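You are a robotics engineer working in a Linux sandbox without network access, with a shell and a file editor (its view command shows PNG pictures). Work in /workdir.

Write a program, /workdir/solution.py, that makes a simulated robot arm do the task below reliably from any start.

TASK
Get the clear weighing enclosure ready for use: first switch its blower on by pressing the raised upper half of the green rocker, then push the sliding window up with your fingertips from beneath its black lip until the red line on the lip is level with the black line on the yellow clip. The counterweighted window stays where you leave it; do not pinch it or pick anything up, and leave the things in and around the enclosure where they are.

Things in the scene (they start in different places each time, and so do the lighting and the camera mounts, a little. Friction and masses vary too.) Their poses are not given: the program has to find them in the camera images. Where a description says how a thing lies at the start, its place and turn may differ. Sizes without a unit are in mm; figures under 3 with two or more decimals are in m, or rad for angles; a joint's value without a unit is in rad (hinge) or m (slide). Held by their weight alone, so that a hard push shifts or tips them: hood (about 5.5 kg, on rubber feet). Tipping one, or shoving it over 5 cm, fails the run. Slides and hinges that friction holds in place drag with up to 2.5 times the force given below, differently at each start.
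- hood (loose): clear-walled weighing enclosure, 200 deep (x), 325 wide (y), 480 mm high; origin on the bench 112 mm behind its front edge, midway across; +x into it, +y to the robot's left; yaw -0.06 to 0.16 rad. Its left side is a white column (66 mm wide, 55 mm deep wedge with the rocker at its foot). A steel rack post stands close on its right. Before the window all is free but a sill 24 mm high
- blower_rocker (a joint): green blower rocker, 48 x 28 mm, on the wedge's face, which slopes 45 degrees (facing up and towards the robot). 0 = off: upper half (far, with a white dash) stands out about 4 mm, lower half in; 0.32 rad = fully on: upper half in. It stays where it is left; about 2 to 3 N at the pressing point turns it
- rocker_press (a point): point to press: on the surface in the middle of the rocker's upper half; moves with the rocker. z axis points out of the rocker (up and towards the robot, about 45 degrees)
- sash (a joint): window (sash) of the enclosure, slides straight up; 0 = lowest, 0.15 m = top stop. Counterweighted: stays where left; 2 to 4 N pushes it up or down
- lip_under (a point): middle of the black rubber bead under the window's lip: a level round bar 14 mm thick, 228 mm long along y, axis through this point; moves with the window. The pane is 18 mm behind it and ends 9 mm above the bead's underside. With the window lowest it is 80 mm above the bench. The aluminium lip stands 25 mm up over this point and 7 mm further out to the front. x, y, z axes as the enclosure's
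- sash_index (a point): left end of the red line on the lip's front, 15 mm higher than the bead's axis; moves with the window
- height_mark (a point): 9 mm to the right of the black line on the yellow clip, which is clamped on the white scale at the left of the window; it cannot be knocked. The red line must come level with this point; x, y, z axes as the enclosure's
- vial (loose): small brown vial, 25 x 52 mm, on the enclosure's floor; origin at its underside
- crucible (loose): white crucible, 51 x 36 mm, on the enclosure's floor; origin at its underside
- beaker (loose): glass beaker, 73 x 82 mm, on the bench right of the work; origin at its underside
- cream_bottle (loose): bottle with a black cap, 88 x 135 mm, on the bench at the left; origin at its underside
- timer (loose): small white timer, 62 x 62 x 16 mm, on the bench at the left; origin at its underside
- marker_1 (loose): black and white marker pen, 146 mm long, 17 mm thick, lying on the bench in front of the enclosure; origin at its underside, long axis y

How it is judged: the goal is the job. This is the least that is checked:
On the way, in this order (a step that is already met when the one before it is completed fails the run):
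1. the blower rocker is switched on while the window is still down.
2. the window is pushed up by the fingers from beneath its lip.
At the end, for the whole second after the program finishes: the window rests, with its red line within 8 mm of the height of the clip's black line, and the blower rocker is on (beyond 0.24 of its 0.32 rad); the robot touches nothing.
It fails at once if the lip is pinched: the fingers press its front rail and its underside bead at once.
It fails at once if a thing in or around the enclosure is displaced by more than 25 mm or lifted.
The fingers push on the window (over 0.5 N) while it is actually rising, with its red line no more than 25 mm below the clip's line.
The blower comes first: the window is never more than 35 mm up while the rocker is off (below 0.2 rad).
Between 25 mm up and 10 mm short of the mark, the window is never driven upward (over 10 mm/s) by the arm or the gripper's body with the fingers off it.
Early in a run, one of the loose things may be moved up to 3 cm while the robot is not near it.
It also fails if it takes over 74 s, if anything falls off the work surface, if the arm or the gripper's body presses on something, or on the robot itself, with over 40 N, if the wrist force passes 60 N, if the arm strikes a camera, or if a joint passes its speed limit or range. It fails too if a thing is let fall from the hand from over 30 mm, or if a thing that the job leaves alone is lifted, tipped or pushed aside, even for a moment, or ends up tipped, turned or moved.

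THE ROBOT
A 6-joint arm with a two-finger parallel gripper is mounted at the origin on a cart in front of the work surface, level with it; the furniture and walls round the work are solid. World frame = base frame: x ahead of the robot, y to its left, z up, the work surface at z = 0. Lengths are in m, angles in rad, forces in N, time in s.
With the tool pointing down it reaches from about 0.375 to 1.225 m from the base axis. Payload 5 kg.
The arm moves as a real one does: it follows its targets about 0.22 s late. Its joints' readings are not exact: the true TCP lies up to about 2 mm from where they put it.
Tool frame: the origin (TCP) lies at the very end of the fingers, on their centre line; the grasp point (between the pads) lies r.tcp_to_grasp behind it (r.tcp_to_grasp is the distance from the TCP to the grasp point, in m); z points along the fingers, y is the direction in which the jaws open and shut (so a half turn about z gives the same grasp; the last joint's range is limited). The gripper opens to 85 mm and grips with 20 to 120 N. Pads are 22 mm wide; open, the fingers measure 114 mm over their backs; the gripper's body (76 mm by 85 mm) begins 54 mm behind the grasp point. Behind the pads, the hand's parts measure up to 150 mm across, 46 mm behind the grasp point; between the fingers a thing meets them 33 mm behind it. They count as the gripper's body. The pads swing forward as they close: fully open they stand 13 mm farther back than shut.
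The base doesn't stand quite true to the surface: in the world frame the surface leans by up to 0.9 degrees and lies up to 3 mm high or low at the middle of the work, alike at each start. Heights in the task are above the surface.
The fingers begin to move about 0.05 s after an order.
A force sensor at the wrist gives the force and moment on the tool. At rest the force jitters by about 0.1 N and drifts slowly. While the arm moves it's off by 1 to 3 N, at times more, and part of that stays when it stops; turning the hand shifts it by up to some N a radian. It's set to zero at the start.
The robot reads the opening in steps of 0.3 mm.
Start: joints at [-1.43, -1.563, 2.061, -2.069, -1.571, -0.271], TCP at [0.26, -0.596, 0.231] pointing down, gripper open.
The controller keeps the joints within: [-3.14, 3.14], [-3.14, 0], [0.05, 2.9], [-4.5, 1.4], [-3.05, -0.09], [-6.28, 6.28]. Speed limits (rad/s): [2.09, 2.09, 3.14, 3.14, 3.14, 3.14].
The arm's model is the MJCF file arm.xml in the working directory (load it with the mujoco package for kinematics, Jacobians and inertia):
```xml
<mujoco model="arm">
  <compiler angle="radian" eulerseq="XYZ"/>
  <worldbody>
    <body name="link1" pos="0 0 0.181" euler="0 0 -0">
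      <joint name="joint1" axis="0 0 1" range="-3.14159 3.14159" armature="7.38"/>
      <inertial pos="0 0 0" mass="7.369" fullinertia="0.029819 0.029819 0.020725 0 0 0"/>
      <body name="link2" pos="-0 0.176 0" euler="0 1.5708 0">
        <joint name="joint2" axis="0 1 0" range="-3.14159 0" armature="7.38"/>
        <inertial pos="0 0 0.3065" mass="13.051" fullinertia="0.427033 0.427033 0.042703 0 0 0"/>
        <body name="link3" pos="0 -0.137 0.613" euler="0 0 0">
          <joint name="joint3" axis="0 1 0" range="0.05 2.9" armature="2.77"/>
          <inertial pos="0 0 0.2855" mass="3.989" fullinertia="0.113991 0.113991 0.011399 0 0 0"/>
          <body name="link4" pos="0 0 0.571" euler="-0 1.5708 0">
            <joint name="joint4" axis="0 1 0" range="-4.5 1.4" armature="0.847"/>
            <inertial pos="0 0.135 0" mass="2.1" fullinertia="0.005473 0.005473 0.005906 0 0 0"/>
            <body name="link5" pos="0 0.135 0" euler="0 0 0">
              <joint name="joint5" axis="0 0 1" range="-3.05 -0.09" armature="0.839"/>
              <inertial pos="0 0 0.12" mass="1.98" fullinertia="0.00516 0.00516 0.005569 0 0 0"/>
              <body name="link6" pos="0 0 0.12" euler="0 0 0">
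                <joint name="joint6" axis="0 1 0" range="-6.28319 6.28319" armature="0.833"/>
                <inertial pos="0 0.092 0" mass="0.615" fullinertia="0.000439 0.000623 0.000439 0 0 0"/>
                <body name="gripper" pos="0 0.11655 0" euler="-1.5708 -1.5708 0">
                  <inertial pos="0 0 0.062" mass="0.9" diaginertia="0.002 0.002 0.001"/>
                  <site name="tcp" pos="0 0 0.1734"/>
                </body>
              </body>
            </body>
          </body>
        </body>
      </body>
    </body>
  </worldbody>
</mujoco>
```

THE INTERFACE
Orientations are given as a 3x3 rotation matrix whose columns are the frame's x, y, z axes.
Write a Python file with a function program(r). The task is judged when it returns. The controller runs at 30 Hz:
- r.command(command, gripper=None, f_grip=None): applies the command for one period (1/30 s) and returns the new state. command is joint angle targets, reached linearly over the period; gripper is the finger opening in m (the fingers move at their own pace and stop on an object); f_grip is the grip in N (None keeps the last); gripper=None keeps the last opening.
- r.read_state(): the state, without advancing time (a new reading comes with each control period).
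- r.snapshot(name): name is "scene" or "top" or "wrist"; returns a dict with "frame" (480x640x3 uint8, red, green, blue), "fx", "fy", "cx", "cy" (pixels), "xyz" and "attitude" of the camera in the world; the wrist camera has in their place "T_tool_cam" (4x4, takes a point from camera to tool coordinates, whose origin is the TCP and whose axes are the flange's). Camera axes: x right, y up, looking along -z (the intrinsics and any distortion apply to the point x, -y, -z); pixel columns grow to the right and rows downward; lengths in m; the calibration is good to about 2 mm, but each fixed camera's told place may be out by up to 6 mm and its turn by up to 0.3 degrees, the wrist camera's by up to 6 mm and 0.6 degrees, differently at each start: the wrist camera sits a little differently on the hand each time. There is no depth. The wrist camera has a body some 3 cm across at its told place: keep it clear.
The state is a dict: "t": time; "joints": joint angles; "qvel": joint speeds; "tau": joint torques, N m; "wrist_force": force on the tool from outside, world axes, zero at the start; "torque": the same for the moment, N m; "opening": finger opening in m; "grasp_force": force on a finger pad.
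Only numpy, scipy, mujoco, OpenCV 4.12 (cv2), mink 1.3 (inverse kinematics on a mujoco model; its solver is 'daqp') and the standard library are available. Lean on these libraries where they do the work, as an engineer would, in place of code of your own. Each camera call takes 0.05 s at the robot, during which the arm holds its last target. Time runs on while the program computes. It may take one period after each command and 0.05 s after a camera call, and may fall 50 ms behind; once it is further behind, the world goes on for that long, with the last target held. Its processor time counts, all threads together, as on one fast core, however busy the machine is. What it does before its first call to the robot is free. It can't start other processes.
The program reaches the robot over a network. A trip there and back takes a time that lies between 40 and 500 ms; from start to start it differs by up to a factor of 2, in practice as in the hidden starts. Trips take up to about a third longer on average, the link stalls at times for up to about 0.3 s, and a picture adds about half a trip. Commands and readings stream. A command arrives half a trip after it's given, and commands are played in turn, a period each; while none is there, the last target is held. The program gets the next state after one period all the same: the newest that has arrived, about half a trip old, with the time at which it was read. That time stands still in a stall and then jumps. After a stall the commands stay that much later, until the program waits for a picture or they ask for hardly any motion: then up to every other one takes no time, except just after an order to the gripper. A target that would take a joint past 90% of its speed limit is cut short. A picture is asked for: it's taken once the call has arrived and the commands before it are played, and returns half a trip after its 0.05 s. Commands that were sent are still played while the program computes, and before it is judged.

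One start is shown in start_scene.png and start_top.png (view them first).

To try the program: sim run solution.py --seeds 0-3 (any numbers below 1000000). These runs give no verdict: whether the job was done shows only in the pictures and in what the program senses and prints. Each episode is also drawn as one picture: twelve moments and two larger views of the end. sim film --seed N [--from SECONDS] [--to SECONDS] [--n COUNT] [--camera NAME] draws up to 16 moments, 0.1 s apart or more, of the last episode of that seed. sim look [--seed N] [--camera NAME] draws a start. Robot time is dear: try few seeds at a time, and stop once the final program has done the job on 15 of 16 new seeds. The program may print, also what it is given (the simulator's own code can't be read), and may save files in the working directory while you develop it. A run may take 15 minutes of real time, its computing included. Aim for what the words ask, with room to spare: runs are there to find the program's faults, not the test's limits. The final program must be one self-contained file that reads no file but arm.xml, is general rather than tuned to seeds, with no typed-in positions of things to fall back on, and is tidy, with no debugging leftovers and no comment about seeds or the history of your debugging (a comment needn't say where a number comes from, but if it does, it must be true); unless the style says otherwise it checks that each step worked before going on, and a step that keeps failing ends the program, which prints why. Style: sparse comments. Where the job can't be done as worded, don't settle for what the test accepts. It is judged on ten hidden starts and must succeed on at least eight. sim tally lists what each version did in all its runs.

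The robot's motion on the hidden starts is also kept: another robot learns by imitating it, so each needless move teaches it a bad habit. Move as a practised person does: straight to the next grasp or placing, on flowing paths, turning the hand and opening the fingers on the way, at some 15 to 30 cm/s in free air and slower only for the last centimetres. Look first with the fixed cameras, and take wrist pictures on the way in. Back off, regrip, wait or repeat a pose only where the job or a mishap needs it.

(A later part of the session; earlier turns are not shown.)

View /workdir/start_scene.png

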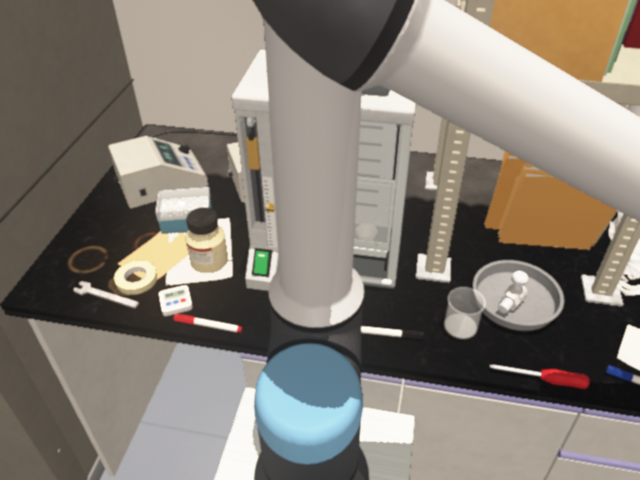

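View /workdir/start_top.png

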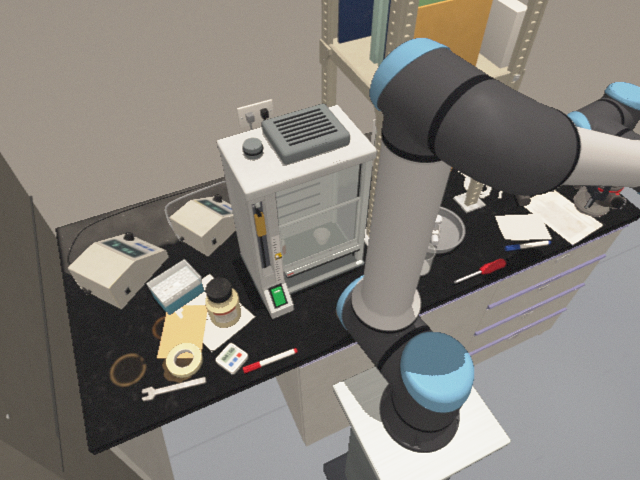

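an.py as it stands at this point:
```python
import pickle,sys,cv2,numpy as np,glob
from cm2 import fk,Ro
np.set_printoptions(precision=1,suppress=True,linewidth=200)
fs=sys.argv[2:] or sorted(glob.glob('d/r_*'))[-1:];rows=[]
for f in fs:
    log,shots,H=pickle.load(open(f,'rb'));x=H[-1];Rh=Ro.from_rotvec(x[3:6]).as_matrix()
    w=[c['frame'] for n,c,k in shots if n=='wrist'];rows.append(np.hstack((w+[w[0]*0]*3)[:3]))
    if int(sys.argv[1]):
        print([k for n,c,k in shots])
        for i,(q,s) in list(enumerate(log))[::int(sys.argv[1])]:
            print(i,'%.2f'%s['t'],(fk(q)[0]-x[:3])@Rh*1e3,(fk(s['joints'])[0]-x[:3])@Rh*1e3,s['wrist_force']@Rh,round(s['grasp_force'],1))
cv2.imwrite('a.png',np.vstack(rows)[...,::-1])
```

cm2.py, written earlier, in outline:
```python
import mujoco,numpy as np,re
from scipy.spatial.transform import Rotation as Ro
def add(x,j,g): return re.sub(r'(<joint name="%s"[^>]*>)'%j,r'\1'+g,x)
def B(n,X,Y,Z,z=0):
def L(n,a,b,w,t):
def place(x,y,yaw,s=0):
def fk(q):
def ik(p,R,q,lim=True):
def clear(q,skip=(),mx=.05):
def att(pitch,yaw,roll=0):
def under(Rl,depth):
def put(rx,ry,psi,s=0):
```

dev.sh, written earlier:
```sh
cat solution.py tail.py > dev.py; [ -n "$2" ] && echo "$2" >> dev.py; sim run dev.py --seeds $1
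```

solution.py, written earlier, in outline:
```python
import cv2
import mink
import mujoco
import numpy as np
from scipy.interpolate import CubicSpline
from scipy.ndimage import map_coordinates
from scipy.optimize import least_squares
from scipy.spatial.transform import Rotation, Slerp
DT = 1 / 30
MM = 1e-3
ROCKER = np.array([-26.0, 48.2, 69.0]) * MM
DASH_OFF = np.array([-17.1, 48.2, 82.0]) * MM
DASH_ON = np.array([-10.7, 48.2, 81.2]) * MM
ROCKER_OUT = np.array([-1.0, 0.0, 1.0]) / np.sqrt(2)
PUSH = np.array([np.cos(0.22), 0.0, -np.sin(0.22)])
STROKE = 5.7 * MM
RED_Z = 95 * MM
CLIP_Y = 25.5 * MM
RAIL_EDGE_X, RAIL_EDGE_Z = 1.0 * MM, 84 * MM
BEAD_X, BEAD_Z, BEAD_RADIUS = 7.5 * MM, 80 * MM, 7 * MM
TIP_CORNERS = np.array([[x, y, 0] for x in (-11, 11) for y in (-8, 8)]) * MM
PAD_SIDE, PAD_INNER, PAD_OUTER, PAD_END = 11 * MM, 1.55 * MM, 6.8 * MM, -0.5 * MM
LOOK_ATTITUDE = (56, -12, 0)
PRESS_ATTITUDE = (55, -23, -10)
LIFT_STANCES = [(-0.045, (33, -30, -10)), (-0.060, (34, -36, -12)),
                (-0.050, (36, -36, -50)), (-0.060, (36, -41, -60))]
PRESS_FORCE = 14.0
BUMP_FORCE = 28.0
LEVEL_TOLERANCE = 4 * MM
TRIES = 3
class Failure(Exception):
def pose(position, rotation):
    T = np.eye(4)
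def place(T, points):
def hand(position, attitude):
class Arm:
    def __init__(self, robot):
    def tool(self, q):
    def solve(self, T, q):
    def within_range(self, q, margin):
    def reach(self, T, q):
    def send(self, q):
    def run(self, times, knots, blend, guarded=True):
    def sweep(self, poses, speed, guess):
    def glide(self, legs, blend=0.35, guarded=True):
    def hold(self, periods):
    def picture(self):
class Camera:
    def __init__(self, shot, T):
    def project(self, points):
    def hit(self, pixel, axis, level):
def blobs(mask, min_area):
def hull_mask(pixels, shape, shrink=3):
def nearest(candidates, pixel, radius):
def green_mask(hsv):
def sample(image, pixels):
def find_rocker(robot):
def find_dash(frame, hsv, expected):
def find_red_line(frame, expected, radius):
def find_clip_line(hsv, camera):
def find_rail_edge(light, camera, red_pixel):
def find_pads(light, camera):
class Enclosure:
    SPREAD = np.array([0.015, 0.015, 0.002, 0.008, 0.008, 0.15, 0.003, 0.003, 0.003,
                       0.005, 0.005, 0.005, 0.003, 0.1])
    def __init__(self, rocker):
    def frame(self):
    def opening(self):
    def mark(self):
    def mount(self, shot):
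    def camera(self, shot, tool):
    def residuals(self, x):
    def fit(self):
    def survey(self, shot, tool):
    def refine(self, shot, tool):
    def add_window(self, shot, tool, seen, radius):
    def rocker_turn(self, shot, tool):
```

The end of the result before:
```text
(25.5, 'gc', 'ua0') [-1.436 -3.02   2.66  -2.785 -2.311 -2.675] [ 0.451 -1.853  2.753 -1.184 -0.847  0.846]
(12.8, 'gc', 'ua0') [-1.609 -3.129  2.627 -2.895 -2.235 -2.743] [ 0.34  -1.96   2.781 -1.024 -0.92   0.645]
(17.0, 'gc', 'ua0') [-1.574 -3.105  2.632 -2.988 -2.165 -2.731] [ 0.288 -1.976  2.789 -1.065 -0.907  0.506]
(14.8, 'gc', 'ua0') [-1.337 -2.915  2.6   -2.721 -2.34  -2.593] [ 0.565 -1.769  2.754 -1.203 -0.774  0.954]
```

```bash
cd /workdir; bash dev.sh 3 "
_rw=raise_window
def raise_window(arm,hood,stance):
    v=_rw(arm,hood,stance)
    for i,w in enumerate(np.array($(cat W.txt))):
        arm.run(np.array([0,abs(w-arm.target).max()/1.2]),[arm.target,w],.5)
        if i: sh,T=arm.picture();print('side',hood.shortfall(sh,T),find_clip_line(channels(sh)[1],hood.camera(sh,T)))
    return v"; python - <<'E'
import pickle,glob,cv2,numpy as np
log,shots,H=pickle.load(open(sorted(glob.glob('d/r_*'))[-1],'rb'))
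w=[c['frame'] for n,c,k in shots if n=='wrist']
Z=lambda I,x,y,s:cv2.resize(I[y:y+s,x:x+s],(640,640),interpolation=cv2.INTER_CUBIC)
cv2.imwrite('b.png',np.hstack([Z(w[2],180,170,140),Z(w[3],70,0,140),Z(w[4],180,0,100)])[...,::-1])
E
for s in 0 34 5; do bash dev.sh $s; done; python an.py 0 $(ls d/r_* | tail -3)
```

View /workdir/b.png

View /workdir/a.png

```text
seed 3: ran (19.23 s, 0.07 s of it while the program computed)
  peaks (forces smoothed over 0.04 s; joint_speed as a share of its limit): {'wrist_N': 11.87, 'joint_speed': 0.43}
  printed:
    pic 4.0083 0.00012167541433798343
    fit 0.9 [481.3, 157.6, 0.0, -0.1, -0.0, -3.5, -1.2, 2.8, -2.5, 0.7, 0.4, -0.0, 0.0, 170.0] [] True
    fit 1.0 [484.7, 158.6, 0.3, 0.1, 0.1, 71.8, -1.2, 2.7, -2.9, 0.6, 0.2, -0.1, 0.6, 174.2] [] True
    touch -0.000721997873544832 0.004978002126455168 6.308550206630194
    pic 8.275 0.00042443344222925766
    fit 1.2 [483.2, 157.2, 2.1, 0.6, -1.3, 67.2, -2.0, 3.0, -3.0, -1.4, -5.6, -1.0, 2.0, 175.1] [] True
    located True turn 1.042617199990377
    pic 12.5917 0.00030644739146546167
    pic 16.0083 0.00047539760176731666
    side -0.0010320392375317566 [109.97115385  67.94230769]
    pic 17.8833 4.1899102549755e-05
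    side -0.0007748893770611609 [222.07954545  33.39772727]
    Done: blower on, red line -2.7 mm from the mark.
    d/r_214850400.pkl
seed 3 drawn, picture: /workdir/pics/film_10_3.png
1 run
seed 0: ran (22.43 s, 0.06 s of it while the program computed)
  peaks (forces smoothed over 0.04 s; joint_speed as a share of its limit): {'wrist_N': 29.07, 'joint_speed': 0.49}
  printed:
    pic 3.975 0.0002273706412128439
    fit 1.8 [435.9, 174.0, -0.0, -0.1, -0.1, 8.3, -2.3, 5.4, -4.0, 1.6, 0.8, 0.0, 0.0, 170.0] [] True
    fit 2.4 [433.6, 172.3, 1.3, 1.5, 1.7, -40.6, -2.1, 4.9, -5.5, 2.1, 0.4, 0.3, 7.1, 202.5] [] True
    touch -4.361456618748304e-05 0.005656385433812517 4.57837923516398
    pic 8.225 0.00028099903414918883
    fit 3.7 [431.2, 170.5, 4.6, 2.5, -0.3, -49.7, -3.2, 5.0, -5.8, 0.9, -7.8, -0.0, 11.0, 202.8] ['clip'] True
    located True turn 0.8021366071486923
    touch 0.009938330807608855 0.011933330807608855 4.007237042882169
    pic 14.6167 0.0003250815089165345
    fit 3.8 [431.1, 170.4, 4.8, 2.9, -1.0, -51.1, -3.3, 5.1, -5.7, 0.4, -8.6, -0.0, 11.3, 203.1] ['clip'] True
    located True turn 0.8178454033734256
    touch 0.010425297864800015 0.012420297864800015 6.849461150332208
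    pic 21.1083 0.0003326053818801119
    fit 3.8 [431.1, 170.3, 4.8, 3.0, -1.5, -51.2, -3.4, 5.1, -5.6, 0.1, -9.0, 0.0, 11.4, 203.3] ['clip'] True
    located True turn 0.820674997934774
    Stopped: the blower rocker does not switch on.
    d/r_214879839.pkl
seed 0 drawn, picture: /workdir/pics/film_11_0.png
1 run
seed 34: ran (14.56 s, 0.07 s of it while the program computed)
  peaks (forces smoothed over 0.04 s; joint_speed as a share of its limit): {'wrist_N': 9.11, 'joint_speed': 0.51}
  printed:
    pic 3.8583 0.00015996560210872356
    fit 1.9 [415.9, 136.5, 0.0, -0.1, 0.1, -23.3, 1.7, 5.6, -2.3, 1.8, -0.7, 0.4, 0.0, 170.0] [] True
    fit 1.8 [421.5, 138.2, 0.7, 0.4, 0.9, 92.3, 1.8, 5.4, -3.1, 1.9, -0.9, 0.4, 4.3, 195.9] [] True
    touch -3.8129996645744056e-05 0.005661870003354256 2.921337710823324
    pic 8.5167 0.0002526715190758155
    fit 1.9 [420.2, 137.4, 1.8, 0.4, 0.3, 83.8, 1.5, 5.6, -3.2, -0.1, -3.7, -0.8, 5.6, 196.4] ['clip'] True
    located True turn 0.8623445528397753
    pic 13.225 0.00026955598390452636
    Done: blower on, red line -2.2 mm from the mark.
    d/r_214901916.pkl
seed 34 drawn, picture: /workdir/pics/film_12_34.png
1 run
seed 5: ran (17.68 s, 0.05 s of it while the program computed)
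  peaks (forces smoothed over 0.04 s; joint_speed as a share of its limit): {'wrist_N': 20.93, 'joint_speed': 0.53}
  printed:
    pic 4.1667 0.0011106009685656264
    pic 4.3083 0.0003285574895068451
    fit 1.1 [440.7, 226.0, 0.0, -0.0, 0.1, -17.4, -1.9, -2.2, -3.3, -1.7, 0.5, -0.4, 0.0, 170.0] [] True
    fit 1.0 [441.6, 226.4, -0.2, -0.2, -0.1, -2.3, -1.9, -2.2, -3.1, -1.8, 0.6, -0.4, -0.2, 170.4] [] True
    touch -0.0014595883253184496 0.0042404116746815506 7.856786603101698
    pic 8.4833 0.00023584882890275447
    fit 1.3 [440.0, 225.1, 1.8, -0.1, -0.7, -5.2, -2.7, -2.0, -3.1, -3.3, -5.1, -1.1, 1.4, 170.6] [] True
    located True turn 1.1107961197982106
    pic 12.7167 0.00038408519413623627
    pic 16.3583 0.0006230723131550357
    Done: blower on, red line +0.1 mm from the mark.
    d/r_214932514.pkl
seed 5 drawn, picture: /workdir/pics/film_13_5.png
1 run
```

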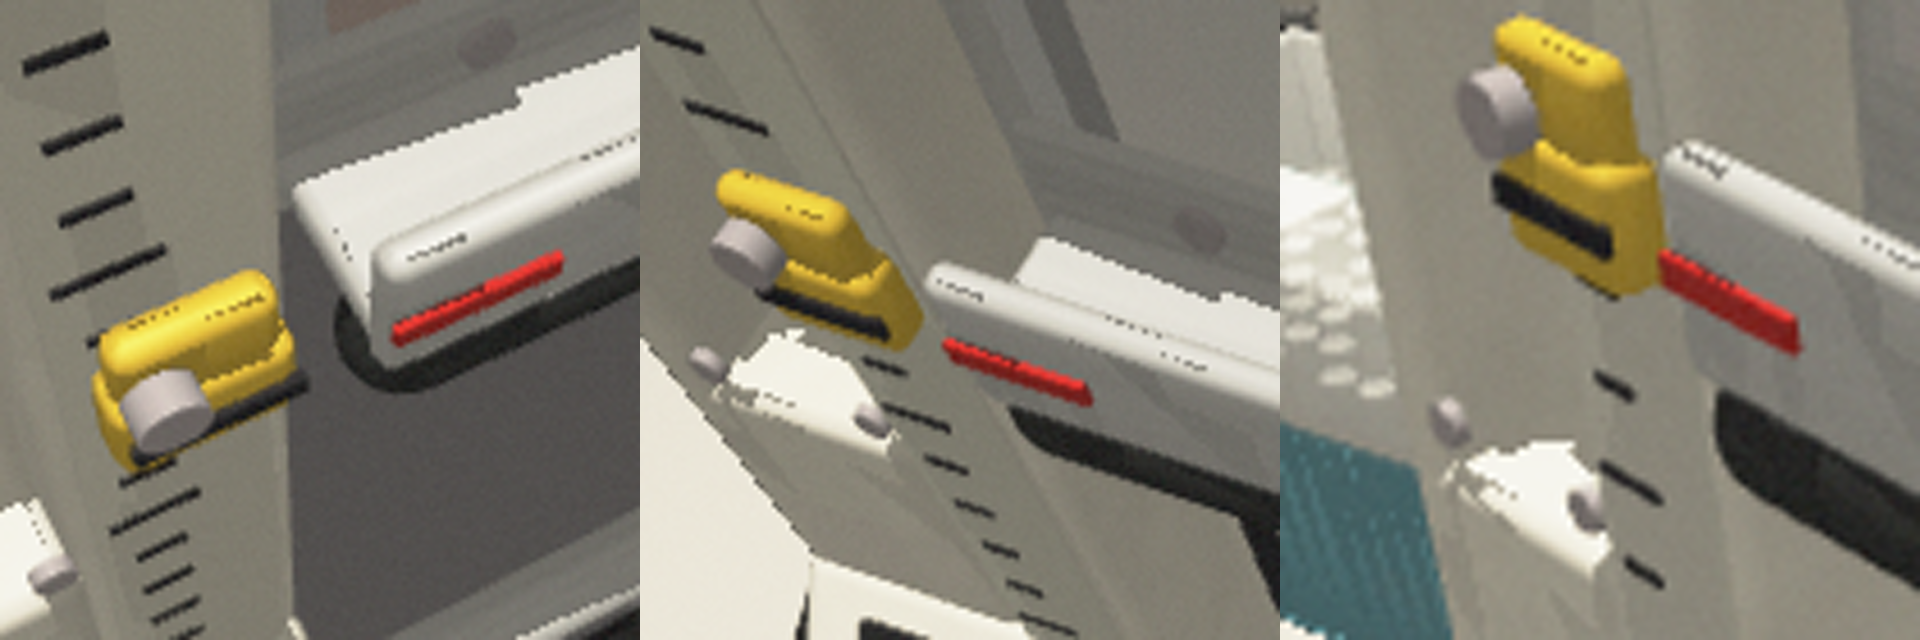

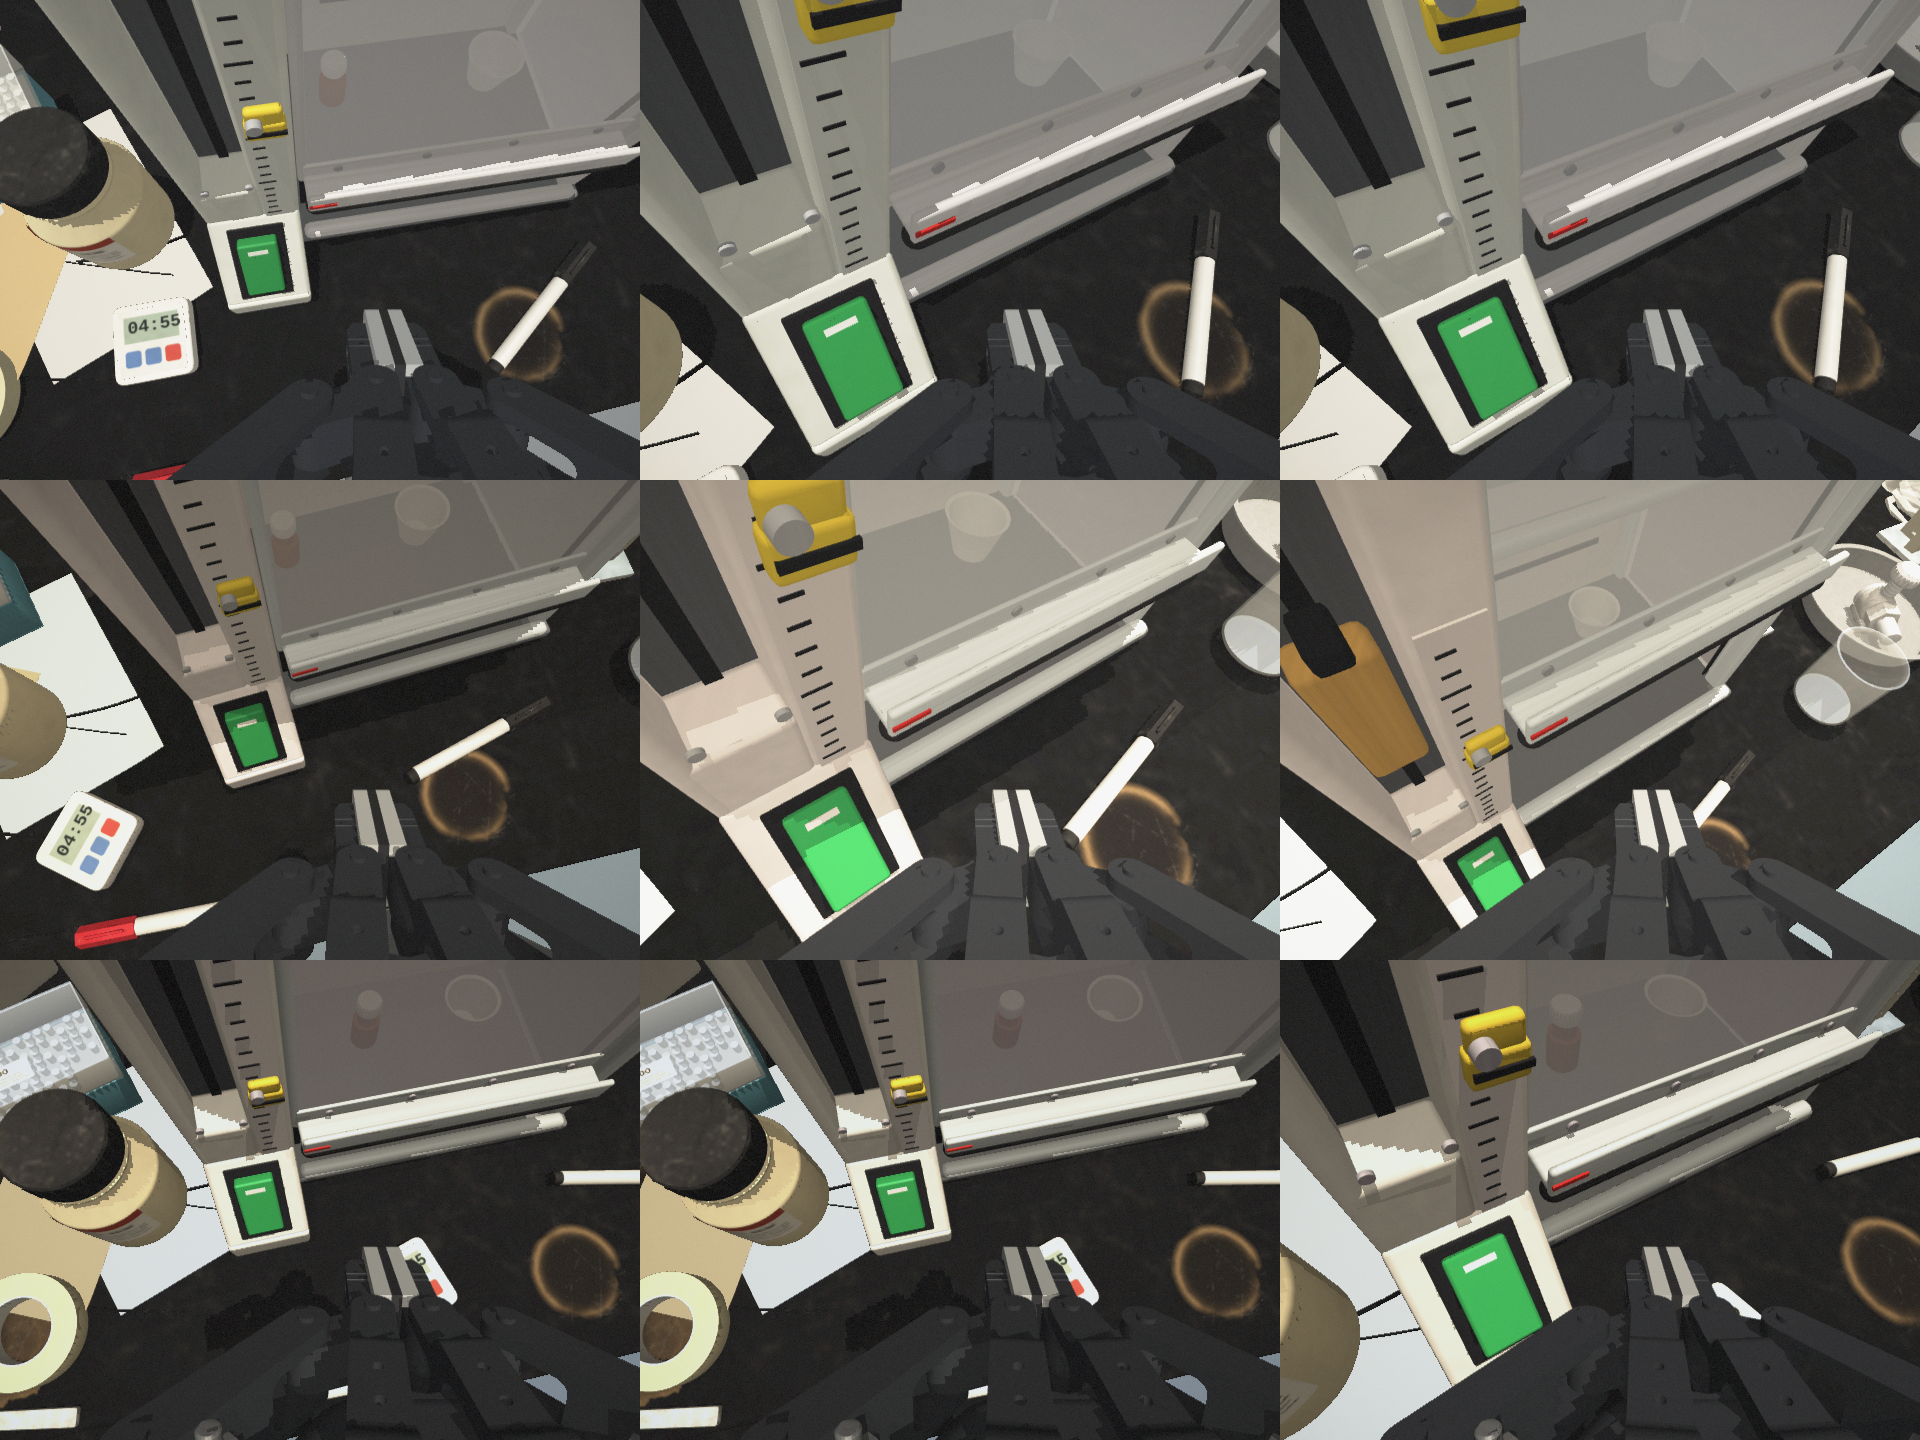

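```bash
cd /workdir; cat > cal.py <<'E'
import solution as S,pickle,numpy as np,glob
from cm2 import fk,Ro
from scipy.optimize import least_squares
np.set_printoptions(precision=1,suppress=True,linewidth=220)
def load(f):
    log,shots,H=pickle.load(open(glob.glob('d/r_*%s*'%f)[0],'rb'))
    return [(c,S.pose(*fk(log[min(k,len(log)-1)][1]['joints']))) for n,c,k in shots if n=='wrist'],H[-1]
f,o=pickle.load(open('d/ex.pkl','rb'));V={3:[(o[i][0],S.pose(*fk(o[i][1]['joints'])),0,0) for i in (0,1,3,4,6,7,8)]}
w,x3=load(798166);V[3]+=[(*a,int(i>0),0) for i,a in enumerate(w)]
w,_=load(850400);V[3]+=[(*a,1,1) for a in w[2:]];X={3:x3}
w,X[0]=load(879839);V[0]=[(*w[0],0,0),(*w[3],1,0)]
w,X[34]=load(901916);V[34]=[(*w[0],0,0),(*w[1],1,0),(*w[2],1,1)]
w,X[5]=load(932514);V[5]=[(*w[1],0,0),(*w[2],1,0),(*w[3],1,1)]
O={};P={}
for s in V:
    h=S.Enclosure(np.zeros(3));h.x=X[s];O[s]=[]
    for c,T,on,up in V[s]:
        fr,hsv,li=S.channels(c);cam=h.camera(c,T);r=S.find_red_line(fr,cam.project((0,0,h.mark if up else S.RED_Z+h.opening)),30)
        O[s].append(dict(red=r,dash=None if up else S.find_dash(fr,hsv,cam.project(S.DASH_OFF)),clip=S.find_clip_line(hsv,cam),rail=S.find_rail_edge(li,cam,r)))
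    c=V[s][0][0];P[s]=S.find_pads(S.channels(c)[2],S.Camera(c,np.array(c['T_tool_cam'])))
G0=np.r_[S.DASH_OFF,S.DASH_ON-S.DASH_OFF,0,S.RAIL_EDGE_X,S.RAIL_EDGE_Z,0,0];SP=np.r_[S.Enclosure.SPREAD[:12],.02,.1,.1]
def res(p,show=0):
    g=p[:11];out=[(g-G0)/.005]
    for j,s in enumerate(V):
        x=p[11+15*j:26+15*j];h=S.Enclosure(np.zeros(3));h.x=x;out.append(((x-np.r_[X[s][:2],np.zeros(10),.005,.17,.08])/SP))
        c=V[s][0][0];out.append((S.Camera(c,h.mount(c)).project(P[s][0]+[0,0,g[9]])-P[s][1]).ravel()/1.5)
        for (c,T,on,up),ob in zip(V[s],O[s]):
            cam=h.camera(c,T);op=x[14] if up else x[12];e={}
            e['red']=cam.project((0,0,.095+op))-ob['red']
            if ob['dash'] is not None:e['dash']=cam.project(g[:3]+on*g[3:6]*[1,0,1])-ob['dash']
            for n,xx,z in(('rail',g[7],g[8]+op),('clip',g[6],x[13])):
                if ob[n] is not None:
                    a,b=cam.project([(xx,0,z),(xx,-.1,z)]);e[n]=np.atleast_1d((ob[n]-a)@np.array([a[1]-b[1],b[0]-a[0]])/np.linalg.norm(b-a))
            out+=e.values()
            if show:print(s,on,up,(cam.T[:3,3]*1e3).round(),e)
        if show:print(s,x*1e3,'short',(x[13]-.095-x[14])*1e3)
    return np.concatenate(out)
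r=least_squares(res,np.r_[G0,np.concatenate([np.r_[X[s],X[s][13]-.095] for s in V])],x_scale=1e-3,loss='soft_l1');res(r.x,1);print(r.x[:11]*1e3)
E
python cal.py; python an.py 1 d/r_214932514.pkl | awk 'NR>165' | awk '{print}' | sed -n '1~3p'
```

```text
3 0 0 [-116.   16.  383.] {'red': array([1.3, 0.2]), 'dash': array([1.5, 0.1]), 'rail': array([-0.3, -0.5]), 'clip': array([0.])}
3 0 0 [-90.  78. 286.] {'red': array([-0.2,  0.2]), 'dash': array([-0. ,  0.1]), 'rail': array([-0.4,  0.1]), 'clip': array([-0.6])}
3 0 0 [-229.   70.  177.] {'red': array([ 0.2, -0.7]), 'dash': array([ 0.6, -0.6]), 'rail': array([-0.5, -0.4])}
3 0 0 [-222.   55.  145.] {'red': array([ 0.3, -0.2]), 'dash': array([0.1, 0.1]), 'rail': array([0.8, 0.1])}
3 0 0 [-229.  -42.  259.] {'red': array([-0.9,  0.8]), 'dash': array([-1.2,  1.2]), 'rail': array([0.1, 0.4]), 'clip': array([0.1])}
3 0 0 [-215. -234.  260.] {'red': array([ 0.1, -0.1]), 'dash': array([ 0., -0.]), 'rail': array([-0.6, -0.6]), 'clip': array([-0.4])}
3 0 0 [-174. -296.  135.] {'red': array([ 0.9, -0. ]), 'dash': array([1.3, 0.3]), 'rail': array([ 0.5, -0.1])}
3 0 0 [-100.   29.  368.] {'red': array([ 0.9, -0.1]), 'dash': array([ 0.9, -0.2]), 'rail': array([ 0.1, -0.4]), 'clip': array([0.3])}
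3 1 0 [-71.  53. 257.] {'red': array([-1.6, -0.4]), 'dash': array([-1.3, -0. ]), 'rail': array([0.5, 1.6]), 'clip': array([-0.1])}
3 1 0 [-98.  27. 363.] {'red': array([ 0.8, -0.4]), 'dash': array([ 0.9, -0.4]), 'rail': array([ 0.3, -0.2]), 'clip': array([0.6])}
3 1 0 [-113. -137.  363.] {'red': array([0. , 0.3]), 'dash': array([0.1, 0.6]), 'rail': array([-0.3, -0.5]), 'clip': array([0.7])}
3 1 0 [-136. -195.  283.] {'red': array([-0.9, -0.5]), 'dash': array([-1.2, -0.1]), 'rail': array([-0.3,  0.7]), 'clip': array([0.3])}
3 1 1 [-73.  53. 339.] {'red': array([-1.3, -0.8]), 'rail': array([1.2, 1. ]), 'clip': array([-1.])}
3 1 1 [-113. -137.  363.] {'red': array([-0.3,  0.5]), 'rail': array([-0.6, -1.6]), 'clip': array([0.5])}
3 1 1 [-136. -195.  283.] {'red': array([-0.6, -0.1]), 'rail': array([-0.5,  0.1]), 'clip': array([0.3])}
3 [483.5 158.   -0.3   8.6  -5.1  71.8  -1.9   1.4  -1.3   1.9  -5.7  -1.2   2.6 176.2  82.2] short -0.9779243817334693
0 0 0 [-92.  19. 368.] {'red': array([0.8, 0.2]), 'dash': array([1.2, 0. ]), 'rail': array([-0.1, -0.7]), 'clip': array([-0.])}
0 1 0 [-70.  48. 262.] {'red': array([-0.3,  0. ]), 'dash': array([-0.7,  0.2]), 'rail': array([0.1, 0.6])}
0 [430.2 171.9   0.4   0.3   0.3 -52.   -3.    4.9  -1.1  -2.5  -4.3  -0.9  16.4 208.6  80. ] short 33.633544855809006
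34 0 0 [-103.   22.  370.] {'red': array([0.3, 0.3]), 'dash': array([ 0.1, -0.1]), 'rail': array([-0.1, -1.3]), 'clip': array([-0.3])}
34 1 0 [-60.  48. 261.] {'red': array([ 0.5, -0.3]), 'dash': array([-0.4,  0.1]), 'rail': array([-0. ,  0.4])}
34 1 1 [-60.  47. 363.] {'red': array([-0.3,  0.1]), 'rail': array([-0.1,  0.4]), 'clip': array([0.4])}
34 [418.8 138.8  -0.2   3.2  -5.6  79.7   1.8   5.1  -0.1  -3.5  -1.1  -1.4  10.1 200.7 105. ] short 0.7128811654615874
5 0 0 [-109.   28.  367.] {'red': array([ 1.7, -0.2]), 'dash': array([ 1. , -0.4]), 'rail': array([ 0.1, -1.2]), 'clip': array([0.5])}
5 1 0 [-76.  57. 255.] {'red': array([0., 0.]), 'dash': array([-0.4,  0.3]), 'rail': array([0.1, 0.3]), 'clip': array([0.2])}
5 1 1 [-77.  56. 332.] {'red': array([-0.5,  0.2]), 'rail': array([0.1, 0.3]), 'clip': array([-1.6])}
5 [439.9 225.5   0.5   7.9  -0.8  -3.   -3.1  -3.2   0.7  -1.2  -7.6  -1.2   1.3 172.   74.4] short 2.6029529704607173
[-17.1  48.4  83.8   6.5   0.   -2.    0.6   0.9  85.2  -3.3  -0. ]
164 5.92 [-30.8  46.5  75.6] [-33.3  46.3  76.8] [-4.9 -1.1 -3. ] 0.0
167 6.03 [-29.8  46.5  75.3] [-32.4  46.4  76.2] [-4.9 -0.8 -3. ] 0.0
170 6.12 [-28.8  46.5  75.1] [-31.5  46.4  75.8] [-4.6 -0.8 -3.1] 0.0
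173 6.22 [-27.8  46.5  74.9] [-30.5  46.4  75.6] [-4.9 -1.1 -3. ] 0.0
176 6.33 [-26.9  46.5  74.7] [-29.6  46.5  75.3] [-5.1 -0.9 -3.1] 0.0
179 6.42 [-25.9  46.5  74.5] [-28.6  46.5  75.1] [-4.7 -0.7 -3.3] 0.0
182 6.53 [-24.9  46.5  74.2] [-27.7  46.4  74.8] [-8.  -0.4 -2.5] 1.7
185 6.62 [-23.9  46.5  74. ] [-26.9  46.4  74.5] [-10.4   0.2   0.8] 3.6
188 6.72 [-23.   46.5  73.8] [-25.8  46.5  74.4] [-10.7  -0.8   2.9] 4.1
191 6.83 [-22.4  46.5  73.7] [-24.7  46.5  74.3] [-10.5  -0.7   3.7] 4.5
194 6.92 [-22.4  46.5  73.7] [-23.7  46.5  74.2] [-10.8  -0.8   5.1] 5.2
197 7.02 [-22.4  46.5  73.7] [-23.   46.5  74.1] [-12.6  -1.2   7.7] 6.9
200 7.12 [-22.7  46.5  73.9] [-22.7  46.5  74. ] [-17.3  -0.9  11.6] 9.6
203 7.22 [-26.   46.5  76.1] [-22.6  46.5  74. ] [-18.7  -1.   12.8] 10.6
206 7.33 [-34.   46.4  81.5] [-23.   46.5  74.2] [-10.5  -2.    5. ] 5.0
209 7.42 [-42.3  42.4  87.4] [-25.2  46.5  75.6] [-4.3 -1.5 -3.3] 0.0
212 7.53 [-47.   30.   92.2] [-30.2  46.1  79.1] [-4.8 -1.1 -2.8] 0.0
215 7.62 [-49.8  13.1  96.7] [-36.6  43.1  83.7] [-4.7 -1.3 -3.5] 0.0
218 7.72 [-52.1  -1.4 100.8] [-42.2  34.9  88.2] [-4.2 -0.3 -3.9] 0.0
221 7.83 [-53.2  -8.  102.8] [-46.4  22.5  92.4] [-4.9 -0.6 -4.3] 0.0
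224 7.92 [-53.3  -8.8 103.1] [-49.5   9.6  96.2] [-4.  -0.2 -4.9] 0.0
227 8.03 [-53.3  -8.8 103.1] [-51.5   0.3  99.3] [-4.2  1.3 -4. ] 0.0
230 8.10 [-53.3  -8.8 103.1] [-52.3  -3.7 100.8] [-4.7  0.9 -4.3] 0.0
233 8.10 [-53.3  -8.8 103.1] [-52.3  -3.7 100.8] [-4.7  0.9 -4.3] 0.0
236 8.32 [-53.3  -8.8 103.1] [-53.2  -8.  102.7] [-4.3  1.1 -4.3] 0.0
239 8.58 [-53.1  -9.1 102.7] [-53.3  -8.7 103. ] [-3.9  1.  -4.5] 0.0
242 8.68 [-50.4 -12.1  98.8] [-53.3  -8.8 103. ] [-4.   1.  -4.4] 0.0
245 8.78 [-45.  -18.9  90.6] [-52.8  -9.3 102.5] [-4.1  1.1 -3.9] 0.0
248 8.88 [-39.3 -26.4  81.8] [-50.9 -11.2 100. ] [-4.6  1.3 -3.3] 0.0
251 8.98 [-33.8 -33.5  73.3] [-47.1 -15.4  94.5] [-5.   0.7 -3.6] 0.0
254 9.08 [-28.4 -40.2  65.3] [-42.1 -21.2  87.2] [-5.1  0.8 -3.7] 0.0
257 9.18 [-22.9 -44.1  60.1] [-36.7 -27.7  79.2] [-4.6  1.1 -4.1] 0.0
260 9.28 [-17.1 -44.8  58.3] [-31.3 -34.   71.4] [-5.3  0.6 -5.1] 0.0
263 9.28 [-11.3 -44.8  57.2] [-31.3 -34.   71.4] [-5.3  0.6 -5.1] 0.0
266 9.48 [ -5.4 -44.8  56.1] [-21.5 -42.   61.3] [-5.1  0.3 -5.7] 0.0
269 9.57 [ -1.  -44.9  56.3] [-18.7 -43.4  59.5] [-5.2  0.4 -5.5] 0.0
272 9.68 [  0.4 -45.   59.1] [-14.4 -44.1  58.1] [-4.8  0.2 -4.6] 0.0
275 9.78 [  0.4 -45.   63.2] [ -9.5 -44.4  57. ] [-4.2 -0.6 -5.4] 0.0
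278 9.88 [  0.4 -45.   69. ] [ -5.1 -44.6  56.6] [-5.5  0.4 -5.7] 0.0
281 9.98 [  0.5 -44.9  79.1] [ -2.3 -44.9  57.9] [-4.8  0.  -5.9] 0.0
284 10.08 [  0.5 -44.9  91. ] [ -0.8 -44.9  60.7] [-5.2 -0.4 -5.9] 0.0
287 10.18 [  0.5 -44.9 103. ] [ -0.1 -45.   65.2] [-5.4 -0.  -9.4] 1.6
290 10.28 [  0.5 -44.9 114.9] [  0.1 -45.   72.5] [ -8.2  -2.2 -11.1] 2.5
293 10.38 [  0.4 -45.  124.4] [  0.3 -45.   82.2] [ -9.4  -2.6 -10.5] 2.9
296 10.48 [  0.4 -45.  129.8] [  0.4 -45.   93.1] [ -9.   -3.6 -10.3] 2.9
299 10.57 [  0.4 -45.  133.8] [  0.4 -45.1 103.5] [ -9.   -5.2 -10.1] 2.8
302 10.68 [  0.4 -45.  136.5] [  0.4 -45.  114.7] [-8.4 -2.9 -9.6] 2.3
305 10.78 [  0.4 -45.  137.2] [  0.3 -45.1 122.7] [-6.1 -2.1 -9.2] 2.0
308 10.88 [  0.4 -45.  137.3] [  0.3 -45.1 128.5] [-6.5 -3.3 -8.8] 1.7
311 10.98 [  0.4 -45.  137.3] [  0.3 -45.1 132.6] [-6.  -1.8 -8.4] 1.6
314 11.08 [  0.4 -45.  137.1] [  0.2 -45.1 135. ] [-5.1 -1.8 -8.6] 1.4
317 11.18 [  0.1 -45.  135.2] [  0.2 -45.1 136.1] [-5.5 -1.5 -9.2] 1.5
320 11.28 [ -3.4 -44.9 132.4] [  0.2 -45.1 136.5] [-4.9 -1.6 -8.8] 1.3
323 11.38 [-11.1 -44.8 131.4] [ -0.1 -45.  135.7] [-4.6  0.3 -6. ] 0.0
326 11.48 [-19.4 -44.6 131.5] [ -2.1 -44.9 134. ] [-5.1  0.4 -5.6] 0.0
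329 11.58 [-26.5 -42.  134.9] [ -6.8 -44.8 132.3] [-4.2  1.  -5.9] 0.0
332 11.68 [-32.3 -36.3 143. ] [-13.2 -44.3 131.7] [-4.3 -0.3 -5.2] 0.0
335 11.77 [-37.9 -29.5 152.5] [-18.8 -43.  132.9] [-5.6  0.  -6.2] 0.0
338 11.88 [-43.9 -22.4 162.5] [-25.9 -38.7 138.2] [-4.5 -0.1 -4.8] 0.0
341 11.98 [-50.  -15.2 172.7] [-31.4 -33.8 145. ] [-4.3  0.9 -5.7] 0.0
344 12.07 [-54.2 -10.8 179.3] [-36.5 -28.4 152.4] [-4.6  1.9 -6. ] 0.0
347 12.18 [-55.  -10.  180.6] [-42.6 -21.3 162.2] [-4.   0.1 -3.6] 0.0
350 12.28 [-55.  -10.  180.6] [-47.7 -15.8 170.6] [-4.3  1.1 -4.6] 0.0
353 12.38 [-55.  -10.  180.6] [-51.3 -12.6 176. ] [-3.8  0.7 -3.5] 0.0
356 12.48 [-55.  -10.  180.6] [-53.3 -11.1 178.6] [-4.1  1.2 -4.6] 0.0
359 12.58 [-55.  -10.  180.6] [-54.2 -10.5 179.8] [-4.6  0.7 -4.3] 0.0
362 12.82 [-54.8 -10.2 180.2] [-54.9 -10.1 180.5] [-4.6  0.8 -4.1] 0.0
365 12.91 [-52.1 -13.  175.8] [-54.9 -10.  180.5] [-4.5  0.8 -4.4] 0.0
368 13.01 [-46.6 -19.2 166.4] [-54.5 -10.4 180. ] [-5.1  0.7 -3.9] 0.0
371 13.12 [-40.7 -26.2 156. ] [-52.3 -12.3 176.8] [-4.7  1.4 -4.8] 0.0
374 13.22 [-35.1 -33.  146. ] [-48.3 -16.3 170.2] [-5.   0.9 -5. ] 0.0
377 13.32 [-29.6 -39.3 136.6] [-43.1 -21.8 161.6] [-4.1  1.7 -5.2] 0.0
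380 13.42 [-24.2 -43.7 129.9] [-37.6 -27.9 152.1] [-4.7  0.5 -4.7] 0.0
383 13.52 [-18.5 -44.8 127.3] [-32.1 -33.9 142.9] [-4.9  0.4 -5. ] 0.0
386 13.61 [-12.6 -44.8 126.1] [-27.4 -38.5 136. ] [-4.9  1.3 -5.2] 0.0
389 13.72 [ -6.7 -44.8 125. ] [-21.8 -41.8 130.8] [-4.8  0.2 -6.4] 0.0
392 13.81 [ -1.8 -44.9 124.7] [-16.8 -43.2 128.1] [-4.6  0.2 -5.9] 0.0
395 13.91 [  0.2 -45.  127. ] [-11.2 -43.9 126.2] [-4.7  0.5 -5.5] 0.0
398 14.02 [  0.4 -45.  130.9] [ -5.9 -44.4 125.3] [-4.6  0.4 -5.6] 0.0
401 14.12 [  0.4 -45.  134.9] [ -2.7 -44.7 126.3] [-5.5  0.6 -5.5] 0.0
404 14.21 [  0.4 -45.  138.8] [ -1.1 -44.9 128.5] [-4.9  0.5 -5.7] 0.0
407 14.32 [  0.4 -45.  141.8] [ -0.2 -45.  132.2] [-4.8 -0.  -5.9] 0.0
410 14.42 [  0.4 -45.  142.6] [  0.1 -45.  135.8] [-4.6 -0.1 -5.6] 0.0
413 14.52 [  0.4 -45.  142.7] [  0.1 -45.  138.7] [-5.9 -0.4 -8.7] 1.5
416 14.62 [  0.4 -45.  142.7] [  0.2 -45.1 140.7] [-5.7 -0.8 -8.8] 1.5
419 14.72 [  0.4 -45.  142.5] [  0.2 -45.1 141.7] [-5.8 -1.1 -8.9] 1.5
422 14.82 [  0.1 -45.  140.6] [  0.2 -45.1 142.1] [-6.1 -1.3 -8.8] 1.5
425 14.92 [ -3.4 -44.9 137.8] [  0.2 -45.1 142. ] [-6.  -0.9 -7.3] 1.0
428 15.01 [-11.1 -44.8 136.8] [ -0.1 -45.  141.2] [-5.1  0.2 -5.1] 0.0
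431 15.12 [-19.4 -44.5 136.9] [ -2.4 -44.9 139.2] [-5.3  0.1 -6. ] 0.0
434 15.22 [-26.5 -42.  140.3] [ -7.3 -44.8 137.7] [-6.1 -0.1 -5.7] 0.0
437 15.26 [-32.3 -36.2 148.4] [ -9.9 -44.7 137.2] [-5.7  0.6 -5.9] 0.0
440 15.42 [-38.  -29.4 158. ] [-20.2 -42.6 138.8] [-4.6  0.7 -5.6] 0.0
443 15.52 [-44.  -22.2 168.1] [-24.8 -40.9 141.3] [-5.1  0.4 -6.7] 0.0
446 15.62 [-50.2 -15.  178.3] [-29.1 -37.5 145.8] [-4.8  1.1 -6.5] 0.0
449 15.72 [-54.3 -10.7 184.8] [-33.9 -32.2 152.8] [-4.3  0.8 -6.3] 0.0
452 15.81 [-55. -10. 186.] [-38.7 -26.3 160.8] [-4.1  0.4 -5.5] 0.0
455 15.92 [-55. -10. 186.] [-44.6 -19.2 170.8] [-5.8  0.9 -4.5] 0.0
458 16.01 [-55. -10. 186.] [-48.9 -14.7 177.8] [-5.   0.6 -4. ] 0.0
461 16.12 [-55. -10. 186.] [-52.2 -11.9 182.5] [-4.5  0.7 -3.9] 0.0
464 16.22 [-55. -10. 186.] [-53.7 -10.8 184.5] [-4.1  0.6 -4.5] 0.0
```

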